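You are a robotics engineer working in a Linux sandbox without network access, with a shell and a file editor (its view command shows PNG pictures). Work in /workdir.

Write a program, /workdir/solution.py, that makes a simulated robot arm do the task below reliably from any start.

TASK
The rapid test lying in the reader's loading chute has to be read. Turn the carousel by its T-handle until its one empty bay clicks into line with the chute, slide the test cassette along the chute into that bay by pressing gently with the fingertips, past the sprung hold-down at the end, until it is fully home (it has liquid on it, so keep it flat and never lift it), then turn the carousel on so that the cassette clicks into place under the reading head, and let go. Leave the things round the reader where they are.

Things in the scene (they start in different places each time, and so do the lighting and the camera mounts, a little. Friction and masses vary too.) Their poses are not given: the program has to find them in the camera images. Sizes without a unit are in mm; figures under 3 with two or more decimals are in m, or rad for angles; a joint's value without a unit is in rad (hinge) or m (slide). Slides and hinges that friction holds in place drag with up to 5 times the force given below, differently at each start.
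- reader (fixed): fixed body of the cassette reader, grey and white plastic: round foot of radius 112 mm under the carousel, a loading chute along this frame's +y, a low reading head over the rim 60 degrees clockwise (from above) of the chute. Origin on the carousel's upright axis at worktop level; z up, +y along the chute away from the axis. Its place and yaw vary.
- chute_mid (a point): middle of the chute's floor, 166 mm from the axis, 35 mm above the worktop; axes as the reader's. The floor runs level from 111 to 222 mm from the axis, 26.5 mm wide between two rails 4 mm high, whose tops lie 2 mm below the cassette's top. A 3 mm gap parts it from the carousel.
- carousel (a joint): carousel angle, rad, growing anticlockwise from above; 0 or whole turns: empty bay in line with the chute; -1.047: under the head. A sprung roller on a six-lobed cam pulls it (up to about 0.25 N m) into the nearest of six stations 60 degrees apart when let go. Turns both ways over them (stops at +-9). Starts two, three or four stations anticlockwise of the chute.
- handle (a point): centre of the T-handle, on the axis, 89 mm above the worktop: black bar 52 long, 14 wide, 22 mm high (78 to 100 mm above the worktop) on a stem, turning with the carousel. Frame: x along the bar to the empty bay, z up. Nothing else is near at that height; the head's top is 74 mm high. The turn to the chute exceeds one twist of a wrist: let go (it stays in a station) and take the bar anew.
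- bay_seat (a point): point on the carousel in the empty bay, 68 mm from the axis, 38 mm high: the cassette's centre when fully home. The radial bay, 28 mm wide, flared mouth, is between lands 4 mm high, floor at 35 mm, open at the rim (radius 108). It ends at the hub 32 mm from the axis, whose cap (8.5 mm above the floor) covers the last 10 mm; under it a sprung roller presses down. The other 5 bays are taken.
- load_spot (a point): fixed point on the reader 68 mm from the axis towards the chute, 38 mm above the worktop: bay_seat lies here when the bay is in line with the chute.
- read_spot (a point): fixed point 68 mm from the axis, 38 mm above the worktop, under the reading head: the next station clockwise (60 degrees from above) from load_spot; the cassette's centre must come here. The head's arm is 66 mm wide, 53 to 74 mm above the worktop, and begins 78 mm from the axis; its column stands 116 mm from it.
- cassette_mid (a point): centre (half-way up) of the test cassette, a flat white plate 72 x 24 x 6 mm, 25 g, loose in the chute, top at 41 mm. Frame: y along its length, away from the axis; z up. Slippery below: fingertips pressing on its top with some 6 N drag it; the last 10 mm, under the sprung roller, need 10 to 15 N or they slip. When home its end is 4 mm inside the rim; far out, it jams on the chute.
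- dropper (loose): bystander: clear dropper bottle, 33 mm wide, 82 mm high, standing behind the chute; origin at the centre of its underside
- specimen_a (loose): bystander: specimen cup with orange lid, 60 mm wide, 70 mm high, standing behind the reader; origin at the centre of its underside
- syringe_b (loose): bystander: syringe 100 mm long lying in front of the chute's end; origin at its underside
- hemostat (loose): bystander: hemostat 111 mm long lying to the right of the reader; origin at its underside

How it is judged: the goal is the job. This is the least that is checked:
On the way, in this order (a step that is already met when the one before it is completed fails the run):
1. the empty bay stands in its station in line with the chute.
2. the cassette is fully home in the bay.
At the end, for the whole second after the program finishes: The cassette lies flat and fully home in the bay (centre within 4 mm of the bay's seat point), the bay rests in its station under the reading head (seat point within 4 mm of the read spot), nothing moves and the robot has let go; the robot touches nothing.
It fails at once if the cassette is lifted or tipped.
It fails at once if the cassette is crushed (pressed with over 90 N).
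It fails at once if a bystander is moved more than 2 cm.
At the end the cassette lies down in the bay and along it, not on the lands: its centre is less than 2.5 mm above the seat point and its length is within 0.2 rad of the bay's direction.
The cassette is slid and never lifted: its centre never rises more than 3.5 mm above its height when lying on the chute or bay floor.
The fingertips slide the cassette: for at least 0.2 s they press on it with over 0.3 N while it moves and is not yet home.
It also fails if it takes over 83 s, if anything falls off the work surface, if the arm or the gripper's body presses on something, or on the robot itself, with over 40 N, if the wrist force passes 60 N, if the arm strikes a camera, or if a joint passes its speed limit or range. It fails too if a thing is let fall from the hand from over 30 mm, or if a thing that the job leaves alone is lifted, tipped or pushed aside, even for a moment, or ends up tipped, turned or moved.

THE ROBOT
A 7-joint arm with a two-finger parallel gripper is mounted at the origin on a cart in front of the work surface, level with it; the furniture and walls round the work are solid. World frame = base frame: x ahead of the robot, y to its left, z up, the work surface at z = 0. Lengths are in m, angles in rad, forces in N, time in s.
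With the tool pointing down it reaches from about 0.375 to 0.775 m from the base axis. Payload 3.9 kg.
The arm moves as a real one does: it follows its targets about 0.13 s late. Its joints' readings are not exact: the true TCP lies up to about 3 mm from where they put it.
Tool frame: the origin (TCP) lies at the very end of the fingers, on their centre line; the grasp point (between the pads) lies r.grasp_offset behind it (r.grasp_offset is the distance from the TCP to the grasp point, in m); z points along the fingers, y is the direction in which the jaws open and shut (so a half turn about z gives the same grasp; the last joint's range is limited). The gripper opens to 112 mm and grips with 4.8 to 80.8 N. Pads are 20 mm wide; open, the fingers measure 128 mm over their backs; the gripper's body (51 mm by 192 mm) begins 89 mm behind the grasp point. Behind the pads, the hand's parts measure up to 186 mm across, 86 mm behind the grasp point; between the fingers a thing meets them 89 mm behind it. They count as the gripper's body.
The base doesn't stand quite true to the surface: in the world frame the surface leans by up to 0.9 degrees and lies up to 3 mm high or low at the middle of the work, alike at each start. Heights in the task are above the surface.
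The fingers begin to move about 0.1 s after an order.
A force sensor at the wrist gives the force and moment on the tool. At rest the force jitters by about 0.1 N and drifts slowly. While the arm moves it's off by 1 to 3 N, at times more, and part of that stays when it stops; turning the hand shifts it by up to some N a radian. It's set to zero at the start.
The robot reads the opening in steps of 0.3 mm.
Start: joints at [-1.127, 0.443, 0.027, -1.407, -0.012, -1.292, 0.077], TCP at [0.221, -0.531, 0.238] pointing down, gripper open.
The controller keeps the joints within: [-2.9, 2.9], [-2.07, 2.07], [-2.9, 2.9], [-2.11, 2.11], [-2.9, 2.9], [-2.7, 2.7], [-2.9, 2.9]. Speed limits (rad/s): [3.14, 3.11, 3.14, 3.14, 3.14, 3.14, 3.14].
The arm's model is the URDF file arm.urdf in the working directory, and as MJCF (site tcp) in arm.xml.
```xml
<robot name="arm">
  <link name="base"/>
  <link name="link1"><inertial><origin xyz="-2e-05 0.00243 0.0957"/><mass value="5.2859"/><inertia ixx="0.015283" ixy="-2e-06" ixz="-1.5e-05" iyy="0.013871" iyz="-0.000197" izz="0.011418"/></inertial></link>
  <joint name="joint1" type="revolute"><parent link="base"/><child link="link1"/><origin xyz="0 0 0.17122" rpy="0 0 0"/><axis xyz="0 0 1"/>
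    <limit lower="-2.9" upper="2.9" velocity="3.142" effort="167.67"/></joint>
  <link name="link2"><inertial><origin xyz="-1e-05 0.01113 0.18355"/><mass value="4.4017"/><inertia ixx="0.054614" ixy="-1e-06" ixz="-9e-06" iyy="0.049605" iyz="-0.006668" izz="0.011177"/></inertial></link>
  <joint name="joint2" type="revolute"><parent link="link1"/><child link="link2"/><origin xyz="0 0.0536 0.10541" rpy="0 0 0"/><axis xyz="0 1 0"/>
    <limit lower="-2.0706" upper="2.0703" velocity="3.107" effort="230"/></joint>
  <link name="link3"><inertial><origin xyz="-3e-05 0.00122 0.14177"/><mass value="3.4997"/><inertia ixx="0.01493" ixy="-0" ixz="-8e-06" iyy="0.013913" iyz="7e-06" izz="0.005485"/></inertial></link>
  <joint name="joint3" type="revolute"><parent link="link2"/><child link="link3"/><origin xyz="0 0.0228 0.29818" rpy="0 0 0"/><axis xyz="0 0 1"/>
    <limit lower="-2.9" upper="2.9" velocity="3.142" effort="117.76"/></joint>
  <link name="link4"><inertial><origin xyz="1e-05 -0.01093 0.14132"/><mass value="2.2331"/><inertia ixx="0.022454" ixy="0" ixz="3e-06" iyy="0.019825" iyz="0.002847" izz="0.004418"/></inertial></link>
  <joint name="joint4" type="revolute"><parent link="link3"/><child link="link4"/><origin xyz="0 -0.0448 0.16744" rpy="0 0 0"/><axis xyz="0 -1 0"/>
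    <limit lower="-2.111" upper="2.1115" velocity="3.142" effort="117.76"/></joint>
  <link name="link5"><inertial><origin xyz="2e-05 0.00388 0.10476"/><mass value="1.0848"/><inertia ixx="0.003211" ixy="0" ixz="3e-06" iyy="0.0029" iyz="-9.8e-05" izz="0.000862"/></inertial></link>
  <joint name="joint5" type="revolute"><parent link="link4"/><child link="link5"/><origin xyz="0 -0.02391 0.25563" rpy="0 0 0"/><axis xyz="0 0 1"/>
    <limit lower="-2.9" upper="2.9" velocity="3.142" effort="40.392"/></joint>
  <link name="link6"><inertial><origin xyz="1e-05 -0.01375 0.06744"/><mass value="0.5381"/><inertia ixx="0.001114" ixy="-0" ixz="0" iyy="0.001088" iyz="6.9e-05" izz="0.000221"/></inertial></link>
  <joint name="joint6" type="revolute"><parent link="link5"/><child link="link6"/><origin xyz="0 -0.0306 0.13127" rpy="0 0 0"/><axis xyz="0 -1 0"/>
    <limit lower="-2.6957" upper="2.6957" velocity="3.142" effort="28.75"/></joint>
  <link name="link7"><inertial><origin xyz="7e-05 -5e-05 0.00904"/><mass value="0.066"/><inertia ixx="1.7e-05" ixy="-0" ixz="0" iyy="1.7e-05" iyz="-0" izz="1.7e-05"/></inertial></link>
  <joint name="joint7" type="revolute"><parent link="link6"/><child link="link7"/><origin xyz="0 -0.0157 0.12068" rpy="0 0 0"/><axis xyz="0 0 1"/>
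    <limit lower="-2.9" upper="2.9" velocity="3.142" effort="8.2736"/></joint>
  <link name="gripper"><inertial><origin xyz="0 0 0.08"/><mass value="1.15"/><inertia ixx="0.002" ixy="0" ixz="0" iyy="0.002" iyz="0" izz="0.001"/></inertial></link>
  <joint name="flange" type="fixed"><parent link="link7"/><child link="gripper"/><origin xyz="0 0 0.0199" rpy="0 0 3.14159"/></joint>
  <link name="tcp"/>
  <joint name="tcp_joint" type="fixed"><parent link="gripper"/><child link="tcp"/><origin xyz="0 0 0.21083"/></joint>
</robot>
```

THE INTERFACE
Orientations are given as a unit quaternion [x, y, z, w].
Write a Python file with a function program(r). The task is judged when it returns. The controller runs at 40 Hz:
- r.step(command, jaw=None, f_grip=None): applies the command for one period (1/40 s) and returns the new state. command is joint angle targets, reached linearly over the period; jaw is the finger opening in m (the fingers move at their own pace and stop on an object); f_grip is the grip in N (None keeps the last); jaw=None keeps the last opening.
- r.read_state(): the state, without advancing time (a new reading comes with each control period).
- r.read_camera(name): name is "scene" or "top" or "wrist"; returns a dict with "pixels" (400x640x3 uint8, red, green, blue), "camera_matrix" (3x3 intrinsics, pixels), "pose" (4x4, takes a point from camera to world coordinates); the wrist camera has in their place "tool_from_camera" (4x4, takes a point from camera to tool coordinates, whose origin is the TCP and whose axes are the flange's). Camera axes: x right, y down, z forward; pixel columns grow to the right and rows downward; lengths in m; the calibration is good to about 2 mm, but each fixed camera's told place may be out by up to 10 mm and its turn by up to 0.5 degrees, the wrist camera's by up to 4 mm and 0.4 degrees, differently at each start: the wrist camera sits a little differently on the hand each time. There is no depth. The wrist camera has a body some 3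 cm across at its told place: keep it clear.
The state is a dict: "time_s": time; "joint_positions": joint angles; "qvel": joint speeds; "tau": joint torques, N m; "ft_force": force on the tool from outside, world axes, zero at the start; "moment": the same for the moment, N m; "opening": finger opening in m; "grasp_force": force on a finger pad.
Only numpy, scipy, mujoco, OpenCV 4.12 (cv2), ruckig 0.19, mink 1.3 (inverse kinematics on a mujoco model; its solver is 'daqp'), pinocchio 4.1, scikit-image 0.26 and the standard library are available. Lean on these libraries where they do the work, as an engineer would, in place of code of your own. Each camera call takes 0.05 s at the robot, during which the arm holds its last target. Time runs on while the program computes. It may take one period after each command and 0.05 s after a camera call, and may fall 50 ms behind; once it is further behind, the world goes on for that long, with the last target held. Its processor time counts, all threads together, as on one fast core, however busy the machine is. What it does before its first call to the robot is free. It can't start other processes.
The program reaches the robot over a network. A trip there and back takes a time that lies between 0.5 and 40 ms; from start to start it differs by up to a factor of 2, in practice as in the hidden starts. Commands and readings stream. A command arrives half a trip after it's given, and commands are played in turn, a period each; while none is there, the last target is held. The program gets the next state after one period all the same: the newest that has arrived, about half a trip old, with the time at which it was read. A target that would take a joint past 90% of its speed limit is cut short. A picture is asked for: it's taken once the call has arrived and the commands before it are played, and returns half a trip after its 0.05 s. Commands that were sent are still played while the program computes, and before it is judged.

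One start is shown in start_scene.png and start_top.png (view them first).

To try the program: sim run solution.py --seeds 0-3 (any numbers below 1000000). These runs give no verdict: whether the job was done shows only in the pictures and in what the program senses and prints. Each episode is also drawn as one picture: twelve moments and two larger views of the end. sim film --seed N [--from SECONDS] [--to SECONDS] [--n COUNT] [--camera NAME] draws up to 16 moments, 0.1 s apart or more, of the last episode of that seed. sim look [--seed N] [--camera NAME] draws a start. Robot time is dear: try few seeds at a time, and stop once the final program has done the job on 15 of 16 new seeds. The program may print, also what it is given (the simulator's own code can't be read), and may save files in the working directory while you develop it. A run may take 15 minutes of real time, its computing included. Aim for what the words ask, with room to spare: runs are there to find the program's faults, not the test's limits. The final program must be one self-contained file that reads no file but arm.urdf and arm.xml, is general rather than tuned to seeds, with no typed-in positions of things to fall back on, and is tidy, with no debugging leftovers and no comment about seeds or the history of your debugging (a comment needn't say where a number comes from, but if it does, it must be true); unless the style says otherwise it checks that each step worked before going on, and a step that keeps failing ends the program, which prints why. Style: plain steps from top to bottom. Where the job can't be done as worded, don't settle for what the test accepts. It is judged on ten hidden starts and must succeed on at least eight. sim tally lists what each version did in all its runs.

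View /workdir/start_scene.png

View /workdir/start_top.png

```bash
cd /workdir; ls -la; cat arm.xml; sim --help; nproc
```

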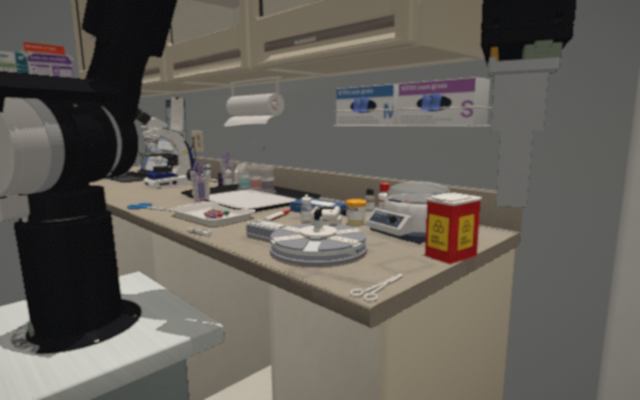

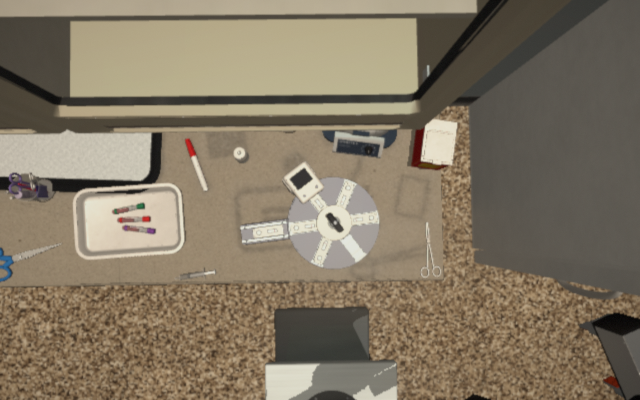

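```text
total 628
drwxr-xr-x  3 agent agent   4096 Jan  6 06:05 .
drwxr-xr-x 23 root  root    4096 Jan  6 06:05 ..
-rw-r--r--  1 agent agent   3468 Jan  1  1970 arm.urdf
-rw-r--r--  1 agent agent   2406 Jan  1  1970 arm.xml
drwxr-xr-x  2 agent agent   4096 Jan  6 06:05 pics
-rw-r--r--  1 agent agent 279883 Jan  1  1970 start_scene.png
-rw-r--r--  1 agent agent 339636 Jan  1  1970 start_top.png
<mujoco model="arm">
  <compiler angle="radian" eulerseq="XYZ"/>
  <worldbody>
    <body name="link1" pos="0 0 0.17122" euler="0 0 0">
      <joint name="joint1" axis="0 0 1" range="-2.9 2.9" armature="4.43"/>
      <inertial pos="-2e-05 0.00243 0.0957" mass="5.2859" fullinertia="0.015283 0.013871 0.011418 -2e-06 -1.5e-05 -0.000197"/>
      <body name="link2" pos="0 0.0536 0.10541" euler="0 0 0">
        <joint name="joint2" axis="0 1 0" range="-2.0706 2.0703" armature="7.36"/>
        <inertial pos="-1e-05 0.01113 0.18355" mass="4.4017" fullinertia="0.054614 0.049605 0.011177 -1e-06 -9e-06 -0.006668"/>
        <body name="link3" pos="0 0.0228 0.29818" euler="0 0 0">
          <joint name="joint3" axis="0 0 1" range="-2.9 2.9" armature="2.54"/>
          <inertial pos="-3e-05 0.00122 0.14177" mass="3.4997" fullinertia="0.01493 0.013913 0.005485 -0 -8e-06 7e-06"/>
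          <body name="link4" pos="0 -0.0448 0.16744" euler="0 0 0">
            <joint name="joint4" axis="0 -1 0" range="-2.111 2.1115" armature="1.55"/>
            <inertial pos="1e-05 -0.01093 0.14132" mass="2.2331" fullinertia="0.022454 0.019825 0.004418 0 3e-06 0.002847"/>
            <body name="link5" pos="0 -0.02391 0.25563" euler="0 0 0">
              <joint name="joint5" axis="0 0 1" range="-2.9 2.9" armature="0.265"/>
              <inertial pos="2e-05 0.00388 0.10476" mass="1.0848" fullinertia="0.003211 0.0029 0.000862 0 3e-06 -9.8e-05"/>
              <body name="link6" pos="0 -0.0306 0.13127" euler="0 0 0">
                <joint name="joint6" axis="0 -1 0" range="-2.6957 2.6957" armature="0.163"/>
                <inertial pos="1e-05 -0.01375 0.06744" mass="0.5381" fullinertia="0.001114 0.001088 0.000221 -0 0 6.9e-05"/>
                <body name="link7" pos="0 -0.0157 0.12068" euler="0 0 0">
                  <joint name="joint7" axis="0 0 1" range="-2.9 2.9" armature="0.0205"/>
                  <inertial pos="7e-05 -5e-05 0.00904" mass="0.066" fullinertia="1.7e-05 1.7e-05 1.7e-05 -0 0 -0"/>
                  <body name="gripper" pos="0 0 0.0199" euler="0 0 3.14159">
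                    <inertial pos="0 0 0.080" mass="1.15" diaginertia="0.002 0.002 0.001"/>
                    <site name="tcp" pos="0 0 0.21083"/>
                  </body>
                </body>
              </body>
            </body>
          </body>
        </body>
      </body>
    </body>
  </worldbody>
</mujoco>usage: sim [-h] {run,look,film,tally} ...

positional arguments:
  {run,look,film,tally}

options:
  -h, --help            show this help message and exit
4
```

```bash
cd /workdir; for c in run look film tally; do sim $c --help; done; for s in 1 2 3 4 5 6; do sim look --seed $s --camera top; done; sim look --seed 1 --camera wrist; ls pics
```

```text
usage: sim run [-h] [--seeds SEEDS] [--film] program

positional arguments:
  program

options:
  -h, --help     show this help message and exit
  --seeds SEEDS
  --film
usage: sim look [-h] [--seed SEED] [--camera CAMERA]

options:
  -h, --help       show this help message and exit
  --seed SEED
  --camera CAMERA
usage: sim film [-h] [--seed SEED] [--from START] [--to STOP] [--n N]
                [--camera CAMERA]

options:
  -h, --help       show this help message and exit
  --seed SEED
  --from START
  --to STOP
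  --n N
  --camera CAMERA
usage: sim tally [-h] [program]

positional arguments:
  program

options:
  -h, --help  show this help message and exit
picture: /workdir/pics/look_1.png
picture: /workdir/pics/look_2.png
picture: /workdir/pics/look_3.png
picture: /workdir/pics/look_4.png
picture: /workdir/pics/look_5.png
picture: /workdir/pics/look_6.png
picture: /workdir/pics/look_7.png
look_1.png
look_2.png
look_3.png
look_4.png
look_5.png
look_6.png
look_7.png
```

```bash
cd /workdir; python3 -c "
import cv2,numpy as np
ims=[cv2.imread(f'pics/look_{i}.png') for i in range(1,7)]
print(ims[0].shape)
cv2.imwrite('m.png',np.vstack([np.hstack(ims[i:i+2]) for i in (0,2,4)]))"
```

View /workdir/m.png

View /workdir/pics/look_7.png

```text
(400, 640, 3)
```

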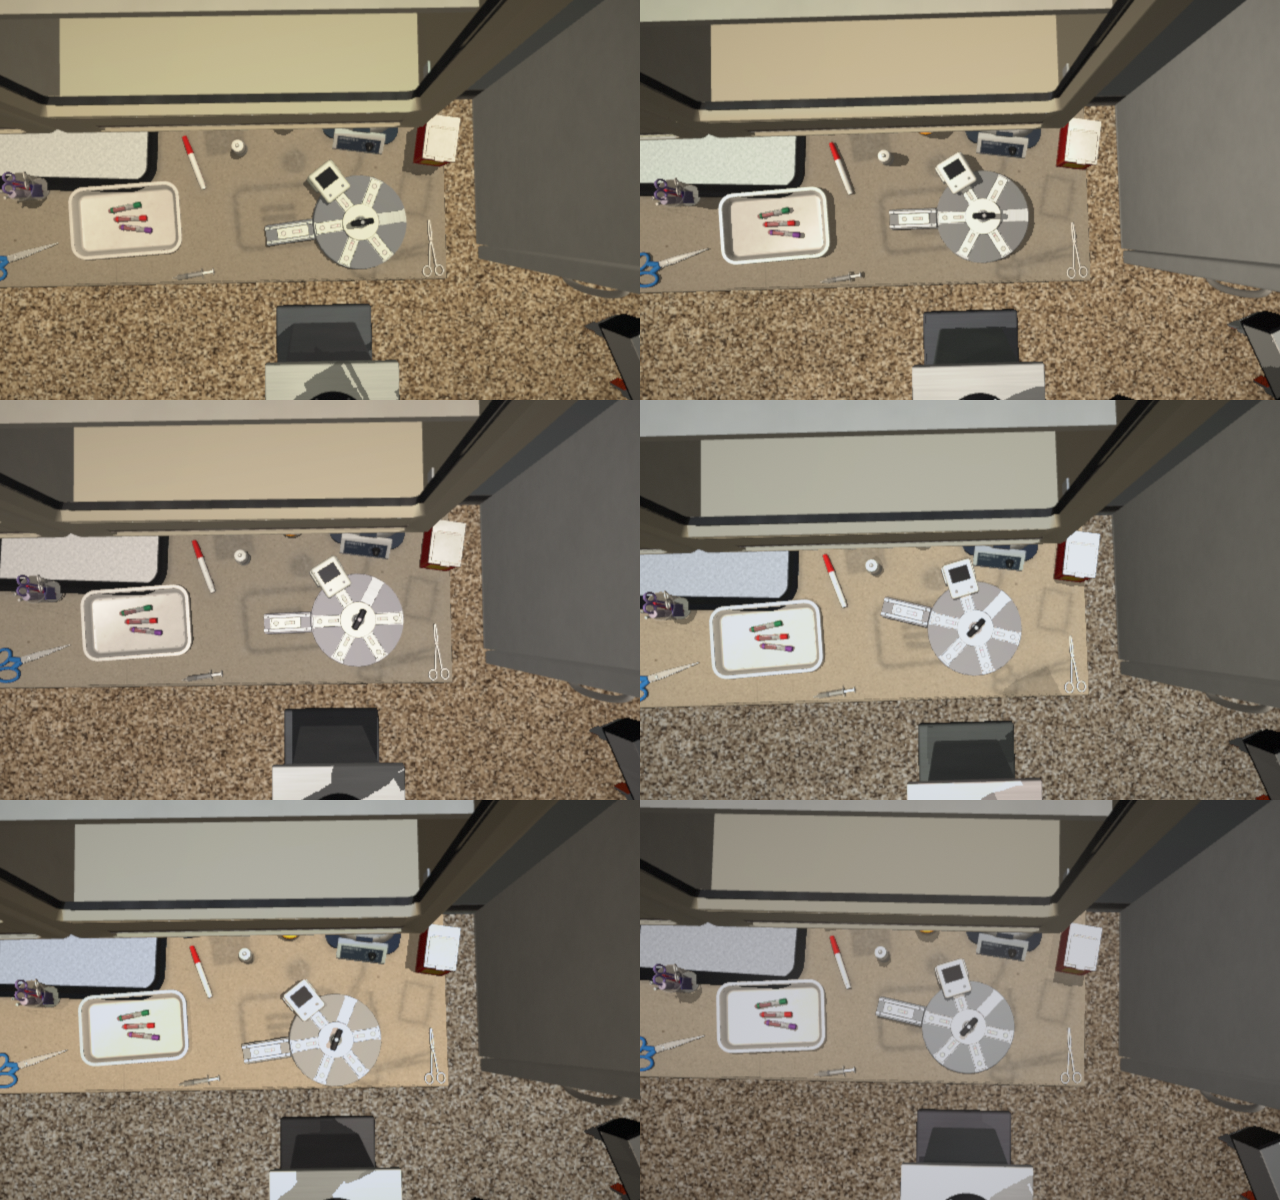

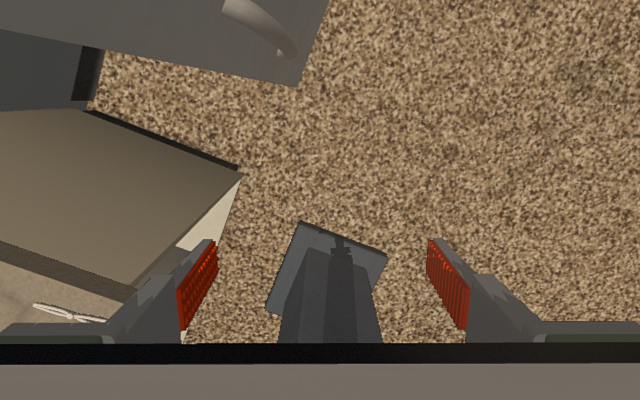

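```bash
cd /workdir; mkdir -p d; cat > probe.py <<'E'
import numpy as np, pickle, time
np.set_printoptions(precision=4,suppress=True)
def program(r):
    print(r.read_state(), r.grasp_offset, [a for a in dir(r) if a[0]!='_'])
    out={}
    for n in ('scene','top','wrist'):
        c=r.read_camera(n); out[n]=c
        print(n,{k:v for k,v in c.items() if k!='pixels'})
    pickle.dump(out,open('d/p0.pkl','wb'))
E
sim run probe.py --seeds 1; ls d
```

```text
seed 1: ran (1.46 s)
  peaks (forces smoothed over 0.04 s; joint_speed as a share of its limit): {'wrist_N': 0.02, 'joint_speed': 0.0}
  printed:
    {'time_s': 0.0, 'joint_positions': array([-1.1271,  0.4435,  0.0275, -1.408 , -0.0121, -1.2916,  0.077 ]), 'qvel': array([-0.0007, -0.    ,  0.0009,  0.0006,  0.0003,  0.0007,  0.0004]), 'tau': array([  0.1904, -40.6216,  -1.3444,  13.0582,  -0.6883,   0.023 ,
             0.0065]), 'ft_force': array([0., 0., 0.]), 'moment': array([ 0.0063, -0.0144,  0.0042]), 'grasp_force': 0.0, 'opening': 0.112185} 0.0115 ['MotionError', 'grasp_offset', 'read_camera', 'read_state', 'step']
    scene {'camera_matrix': array([[413.5213,   0.    , 322.1011],
           [  0.    , 413.5213, 199.3608],
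           [  0.    ,   0.    ,   1.    ]]), 'pose': array([[ 0.716 , -0.156 ,  0.6804, -0.1261],
           [-0.6979, -0.1388,  0.7026, -0.6721],
           [-0.0152, -0.978 , -0.2082,  0.2918],
           [ 0.    ,  0.    ,  0.    ,  1.    ]])}
    top {'camera_matrix': array([[580.3095,   0.    , 314.671 ],
           [  0.    , 580.3095, 200.9864],
           [  0.    ,   0.    ,   1.    ]]), 'pose': array([[-0.0192, -0.9996,  0.0208,  0.5011],
           [-0.9998,  0.0192,  0.001 ,  0.044 ],
           [-0.0014, -0.0208, -0.9998,  1.3912],
           [ 0.    ,  0.    ,  0.    ,  1.    ]])}
    wrist {'camera_matrix': array([[381.3368,   0.    , 321.3118],
           [  0.    , 381.3368, 197.4347],
           [  0.    ,   0.    ,   1.    ]]), 'tool_from_camera': array([[ 0.001 , -0.9623, -0.2719,  0.0855],
           [ 1.    ,  0.0008,  0.0007, -0.003 ],
           [-0.0005, -0.2719,  0.9623, -0.1909],
           [ 0.    ,  0.    ,  0.    ,  1.    ]])}
1 run
p0.pkl
```

```bash
cd /workdir; cat > g.py <<'E'
import pickle,numpy as np,cv2,mujoco
np.set_printoptions(precision=3,suppress=True)
o=pickle.load(open('d/p0.pkl','rb'))
m=mujoco.MjModel.from_xml_path('arm.xml');d=mujoco.MjData(m)
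d.qpos[:]=[-1.1271,0.4435,0.0275,-1.408,-0.0121,-1.2916,0.077];mujoco.mj_kinematics(m,d)
T=np.eye(4);T[:3,:3]=d.site_xmat[0].reshape(3,3);T[:3,3]=d.site_xpos[0];print(T,d.xpos)
o['wrist']['pose']=T@o['wrist']['tool_from_camera']
def ray(n,u,v):
    c=o[n];x=c['pose'][:3,:3]@np.linalg.solve(c['camera_matrix'],[u,v,1]);return c['pose'][:3,3],x/np.linalg.norm(x)
def tri(*a):
    A=0;b=0
    for n,u,v in a:
        p,x=ray(n,u,v);M=np.eye(3)-np.outer(x,x);A=A+M;b=b+M@p
    return np.linalg.solve(A,b)
if __name__=='__main__':
  cv2.imwrite('m.png',np.vstack([cv2.resize(o[n]['pixels'][...,::-1],None,fx=2,fy=2,interpolation=cv2.INTER_CUBIC) for n in('scene','top')]))
E
python3 g.py
```

View /workdir/m.png

```text
[[ 0.385 -0.923 -0.     0.221]
 [-0.923 -0.385  0.001 -0.53 ]
 [-0.001 -0.    -1.     0.238]
 [ 0.     0.     0.     1.   ]] [[ 0.     0.     0.   ]
 [ 0.     0.     0.171]
 [ 0.048  0.023  0.277]
 [ 0.124 -0.083  0.546]
 [ 0.115 -0.168  0.697]
 [ 0.205 -0.397  0.626]
 [ 0.235 -0.524  0.589]
 [ 0.221 -0.531  0.469]
 [ 0.221 -0.531  0.449]]
```

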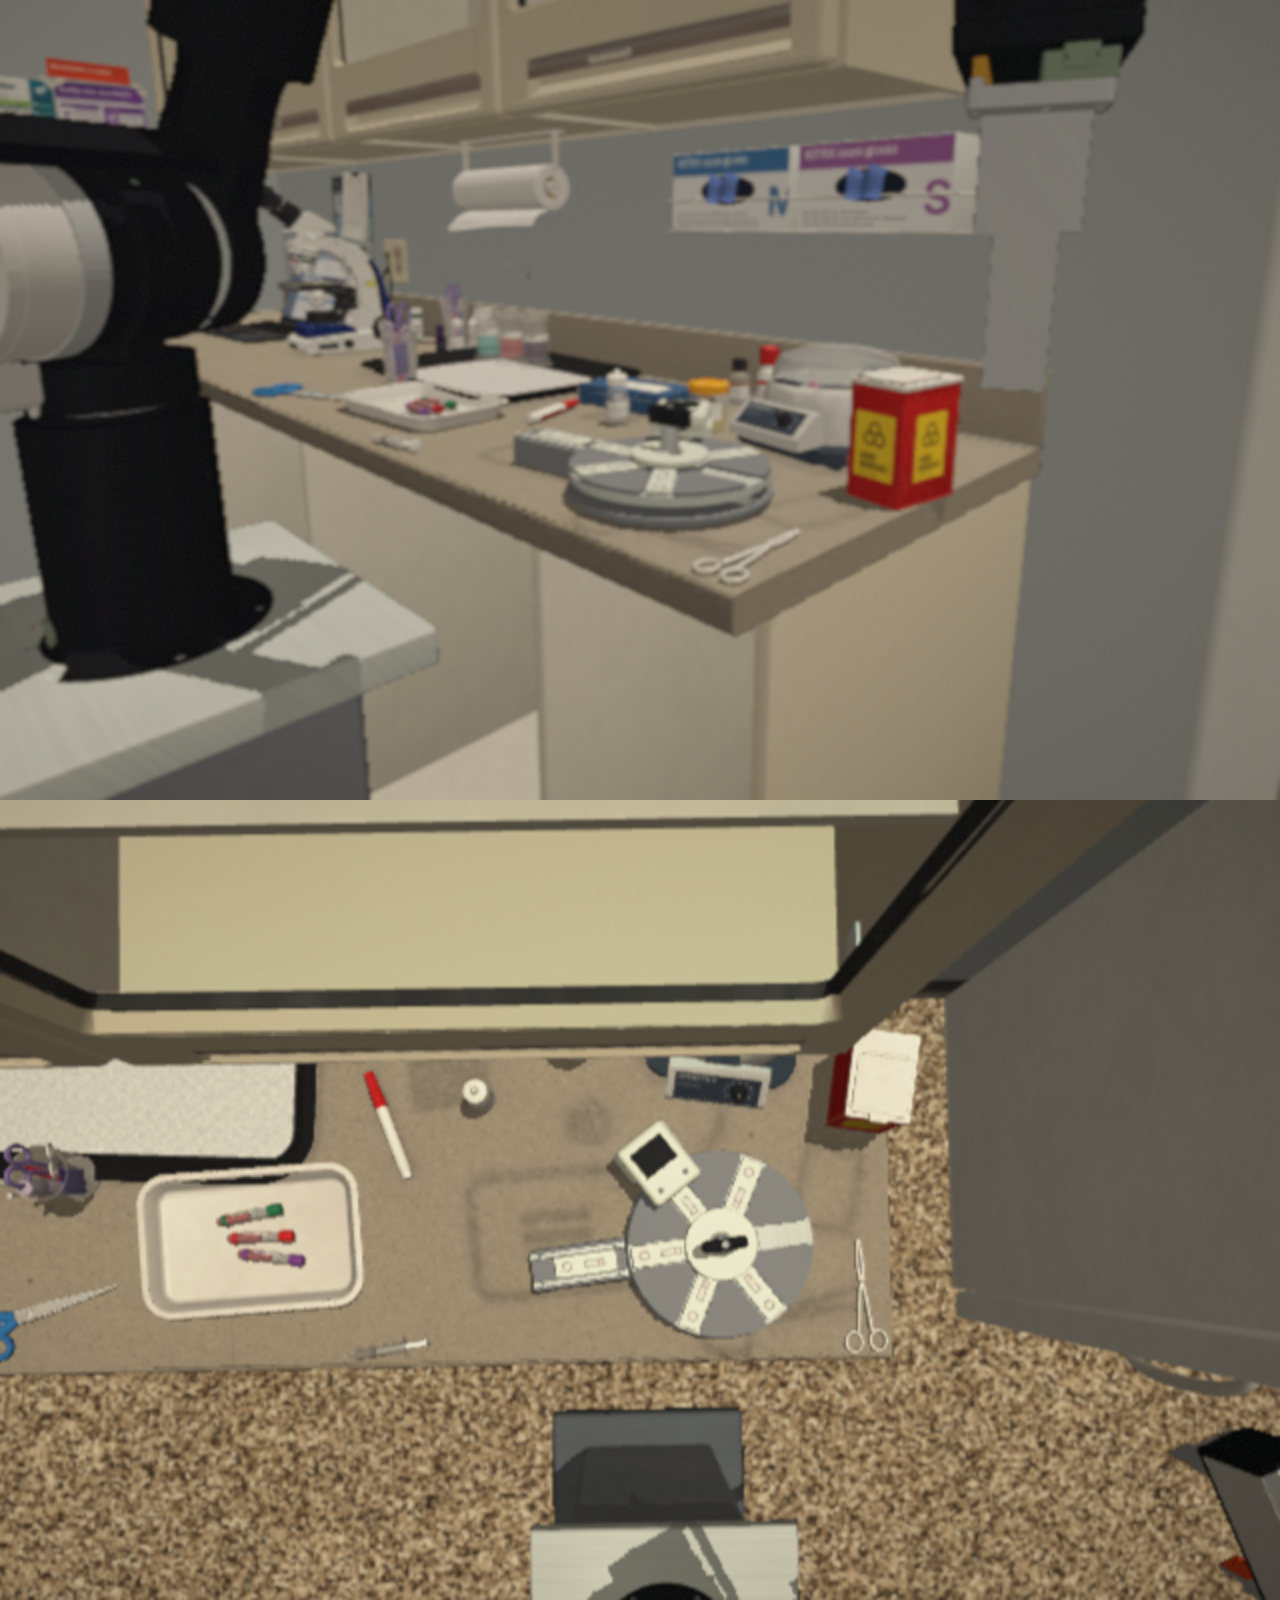

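```bash
cd /workdir; cat > g2.py <<'E'
from g import *
print('cupboard corner',tri(('scene',405,32),('top',420,126)))
print('fridge foot',tri(('wrist',297,86),('top',478,258)))
print('fridge handle',tri(('wrist',290,55),('top',568,281)))
print('sharps',tri(('scene',452,196),('top',456,161)))
print('handle',tri(('scene',337,202),('top',361,222)))
print('bench corner',tri(('scene',368,298),('top',445,278)))
for z in(-.9,-.5,0,.3,.5):
  for u,v in((478,258),(640,287)):
    p,x=ray('top',u,v);print(z,p+x*(z-p[2])/x[2])
E
python3 g2.py
```

```text
[[ 0.385 -0.923 -0.     0.221]
 [-0.923 -0.385  0.001 -0.53 ]
 [-0.001 -0.    -1.     0.238]
 [ 0.     0.     0.     1.   ]] [[ 0.     0.     0.   ]
 [ 0.     0.     0.171]
 [ 0.048  0.023  0.277]
 [ 0.124 -0.083  0.546]
 [ 0.115 -0.168  0.697]
 [ 0.205 -0.397  0.626]
 [ 0.235 -0.524  0.589]
 [ 0.221 -0.531  0.469]
 [ 0.221 -0.531  0.449]]
cupboard corner [ 0.641 -0.132  0.451]
fridge foot [ 0.324 -0.583 -0.851]
fridge handle [ 0.312 -0.632 -0.167]
sharps [ 0.612 -0.271  0.123]
handle [ 0.488 -0.066  0.101]
bench corner [ 0.346 -0.271 -0.003]
-0.9 [ 0.312 -0.593 -0.9  ]
-0.9 [ 0.186 -1.227 -0.9  ]
-0.5 [ 0.345 -0.482 -0.5  ]
-0.5 [ 0.241 -1.005 -0.5  ]
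0 [ 0.386 -0.343  0.   ]
0 [ 0.31  -0.728  0.   ]
0.3 [ 0.411 -0.259  0.3  ]
0.3 [ 0.351 -0.561  0.3  ]
0.5 [ 0.427 -0.204  0.5  ]
0.5 [ 0.378 -0.45   0.5  ]
```

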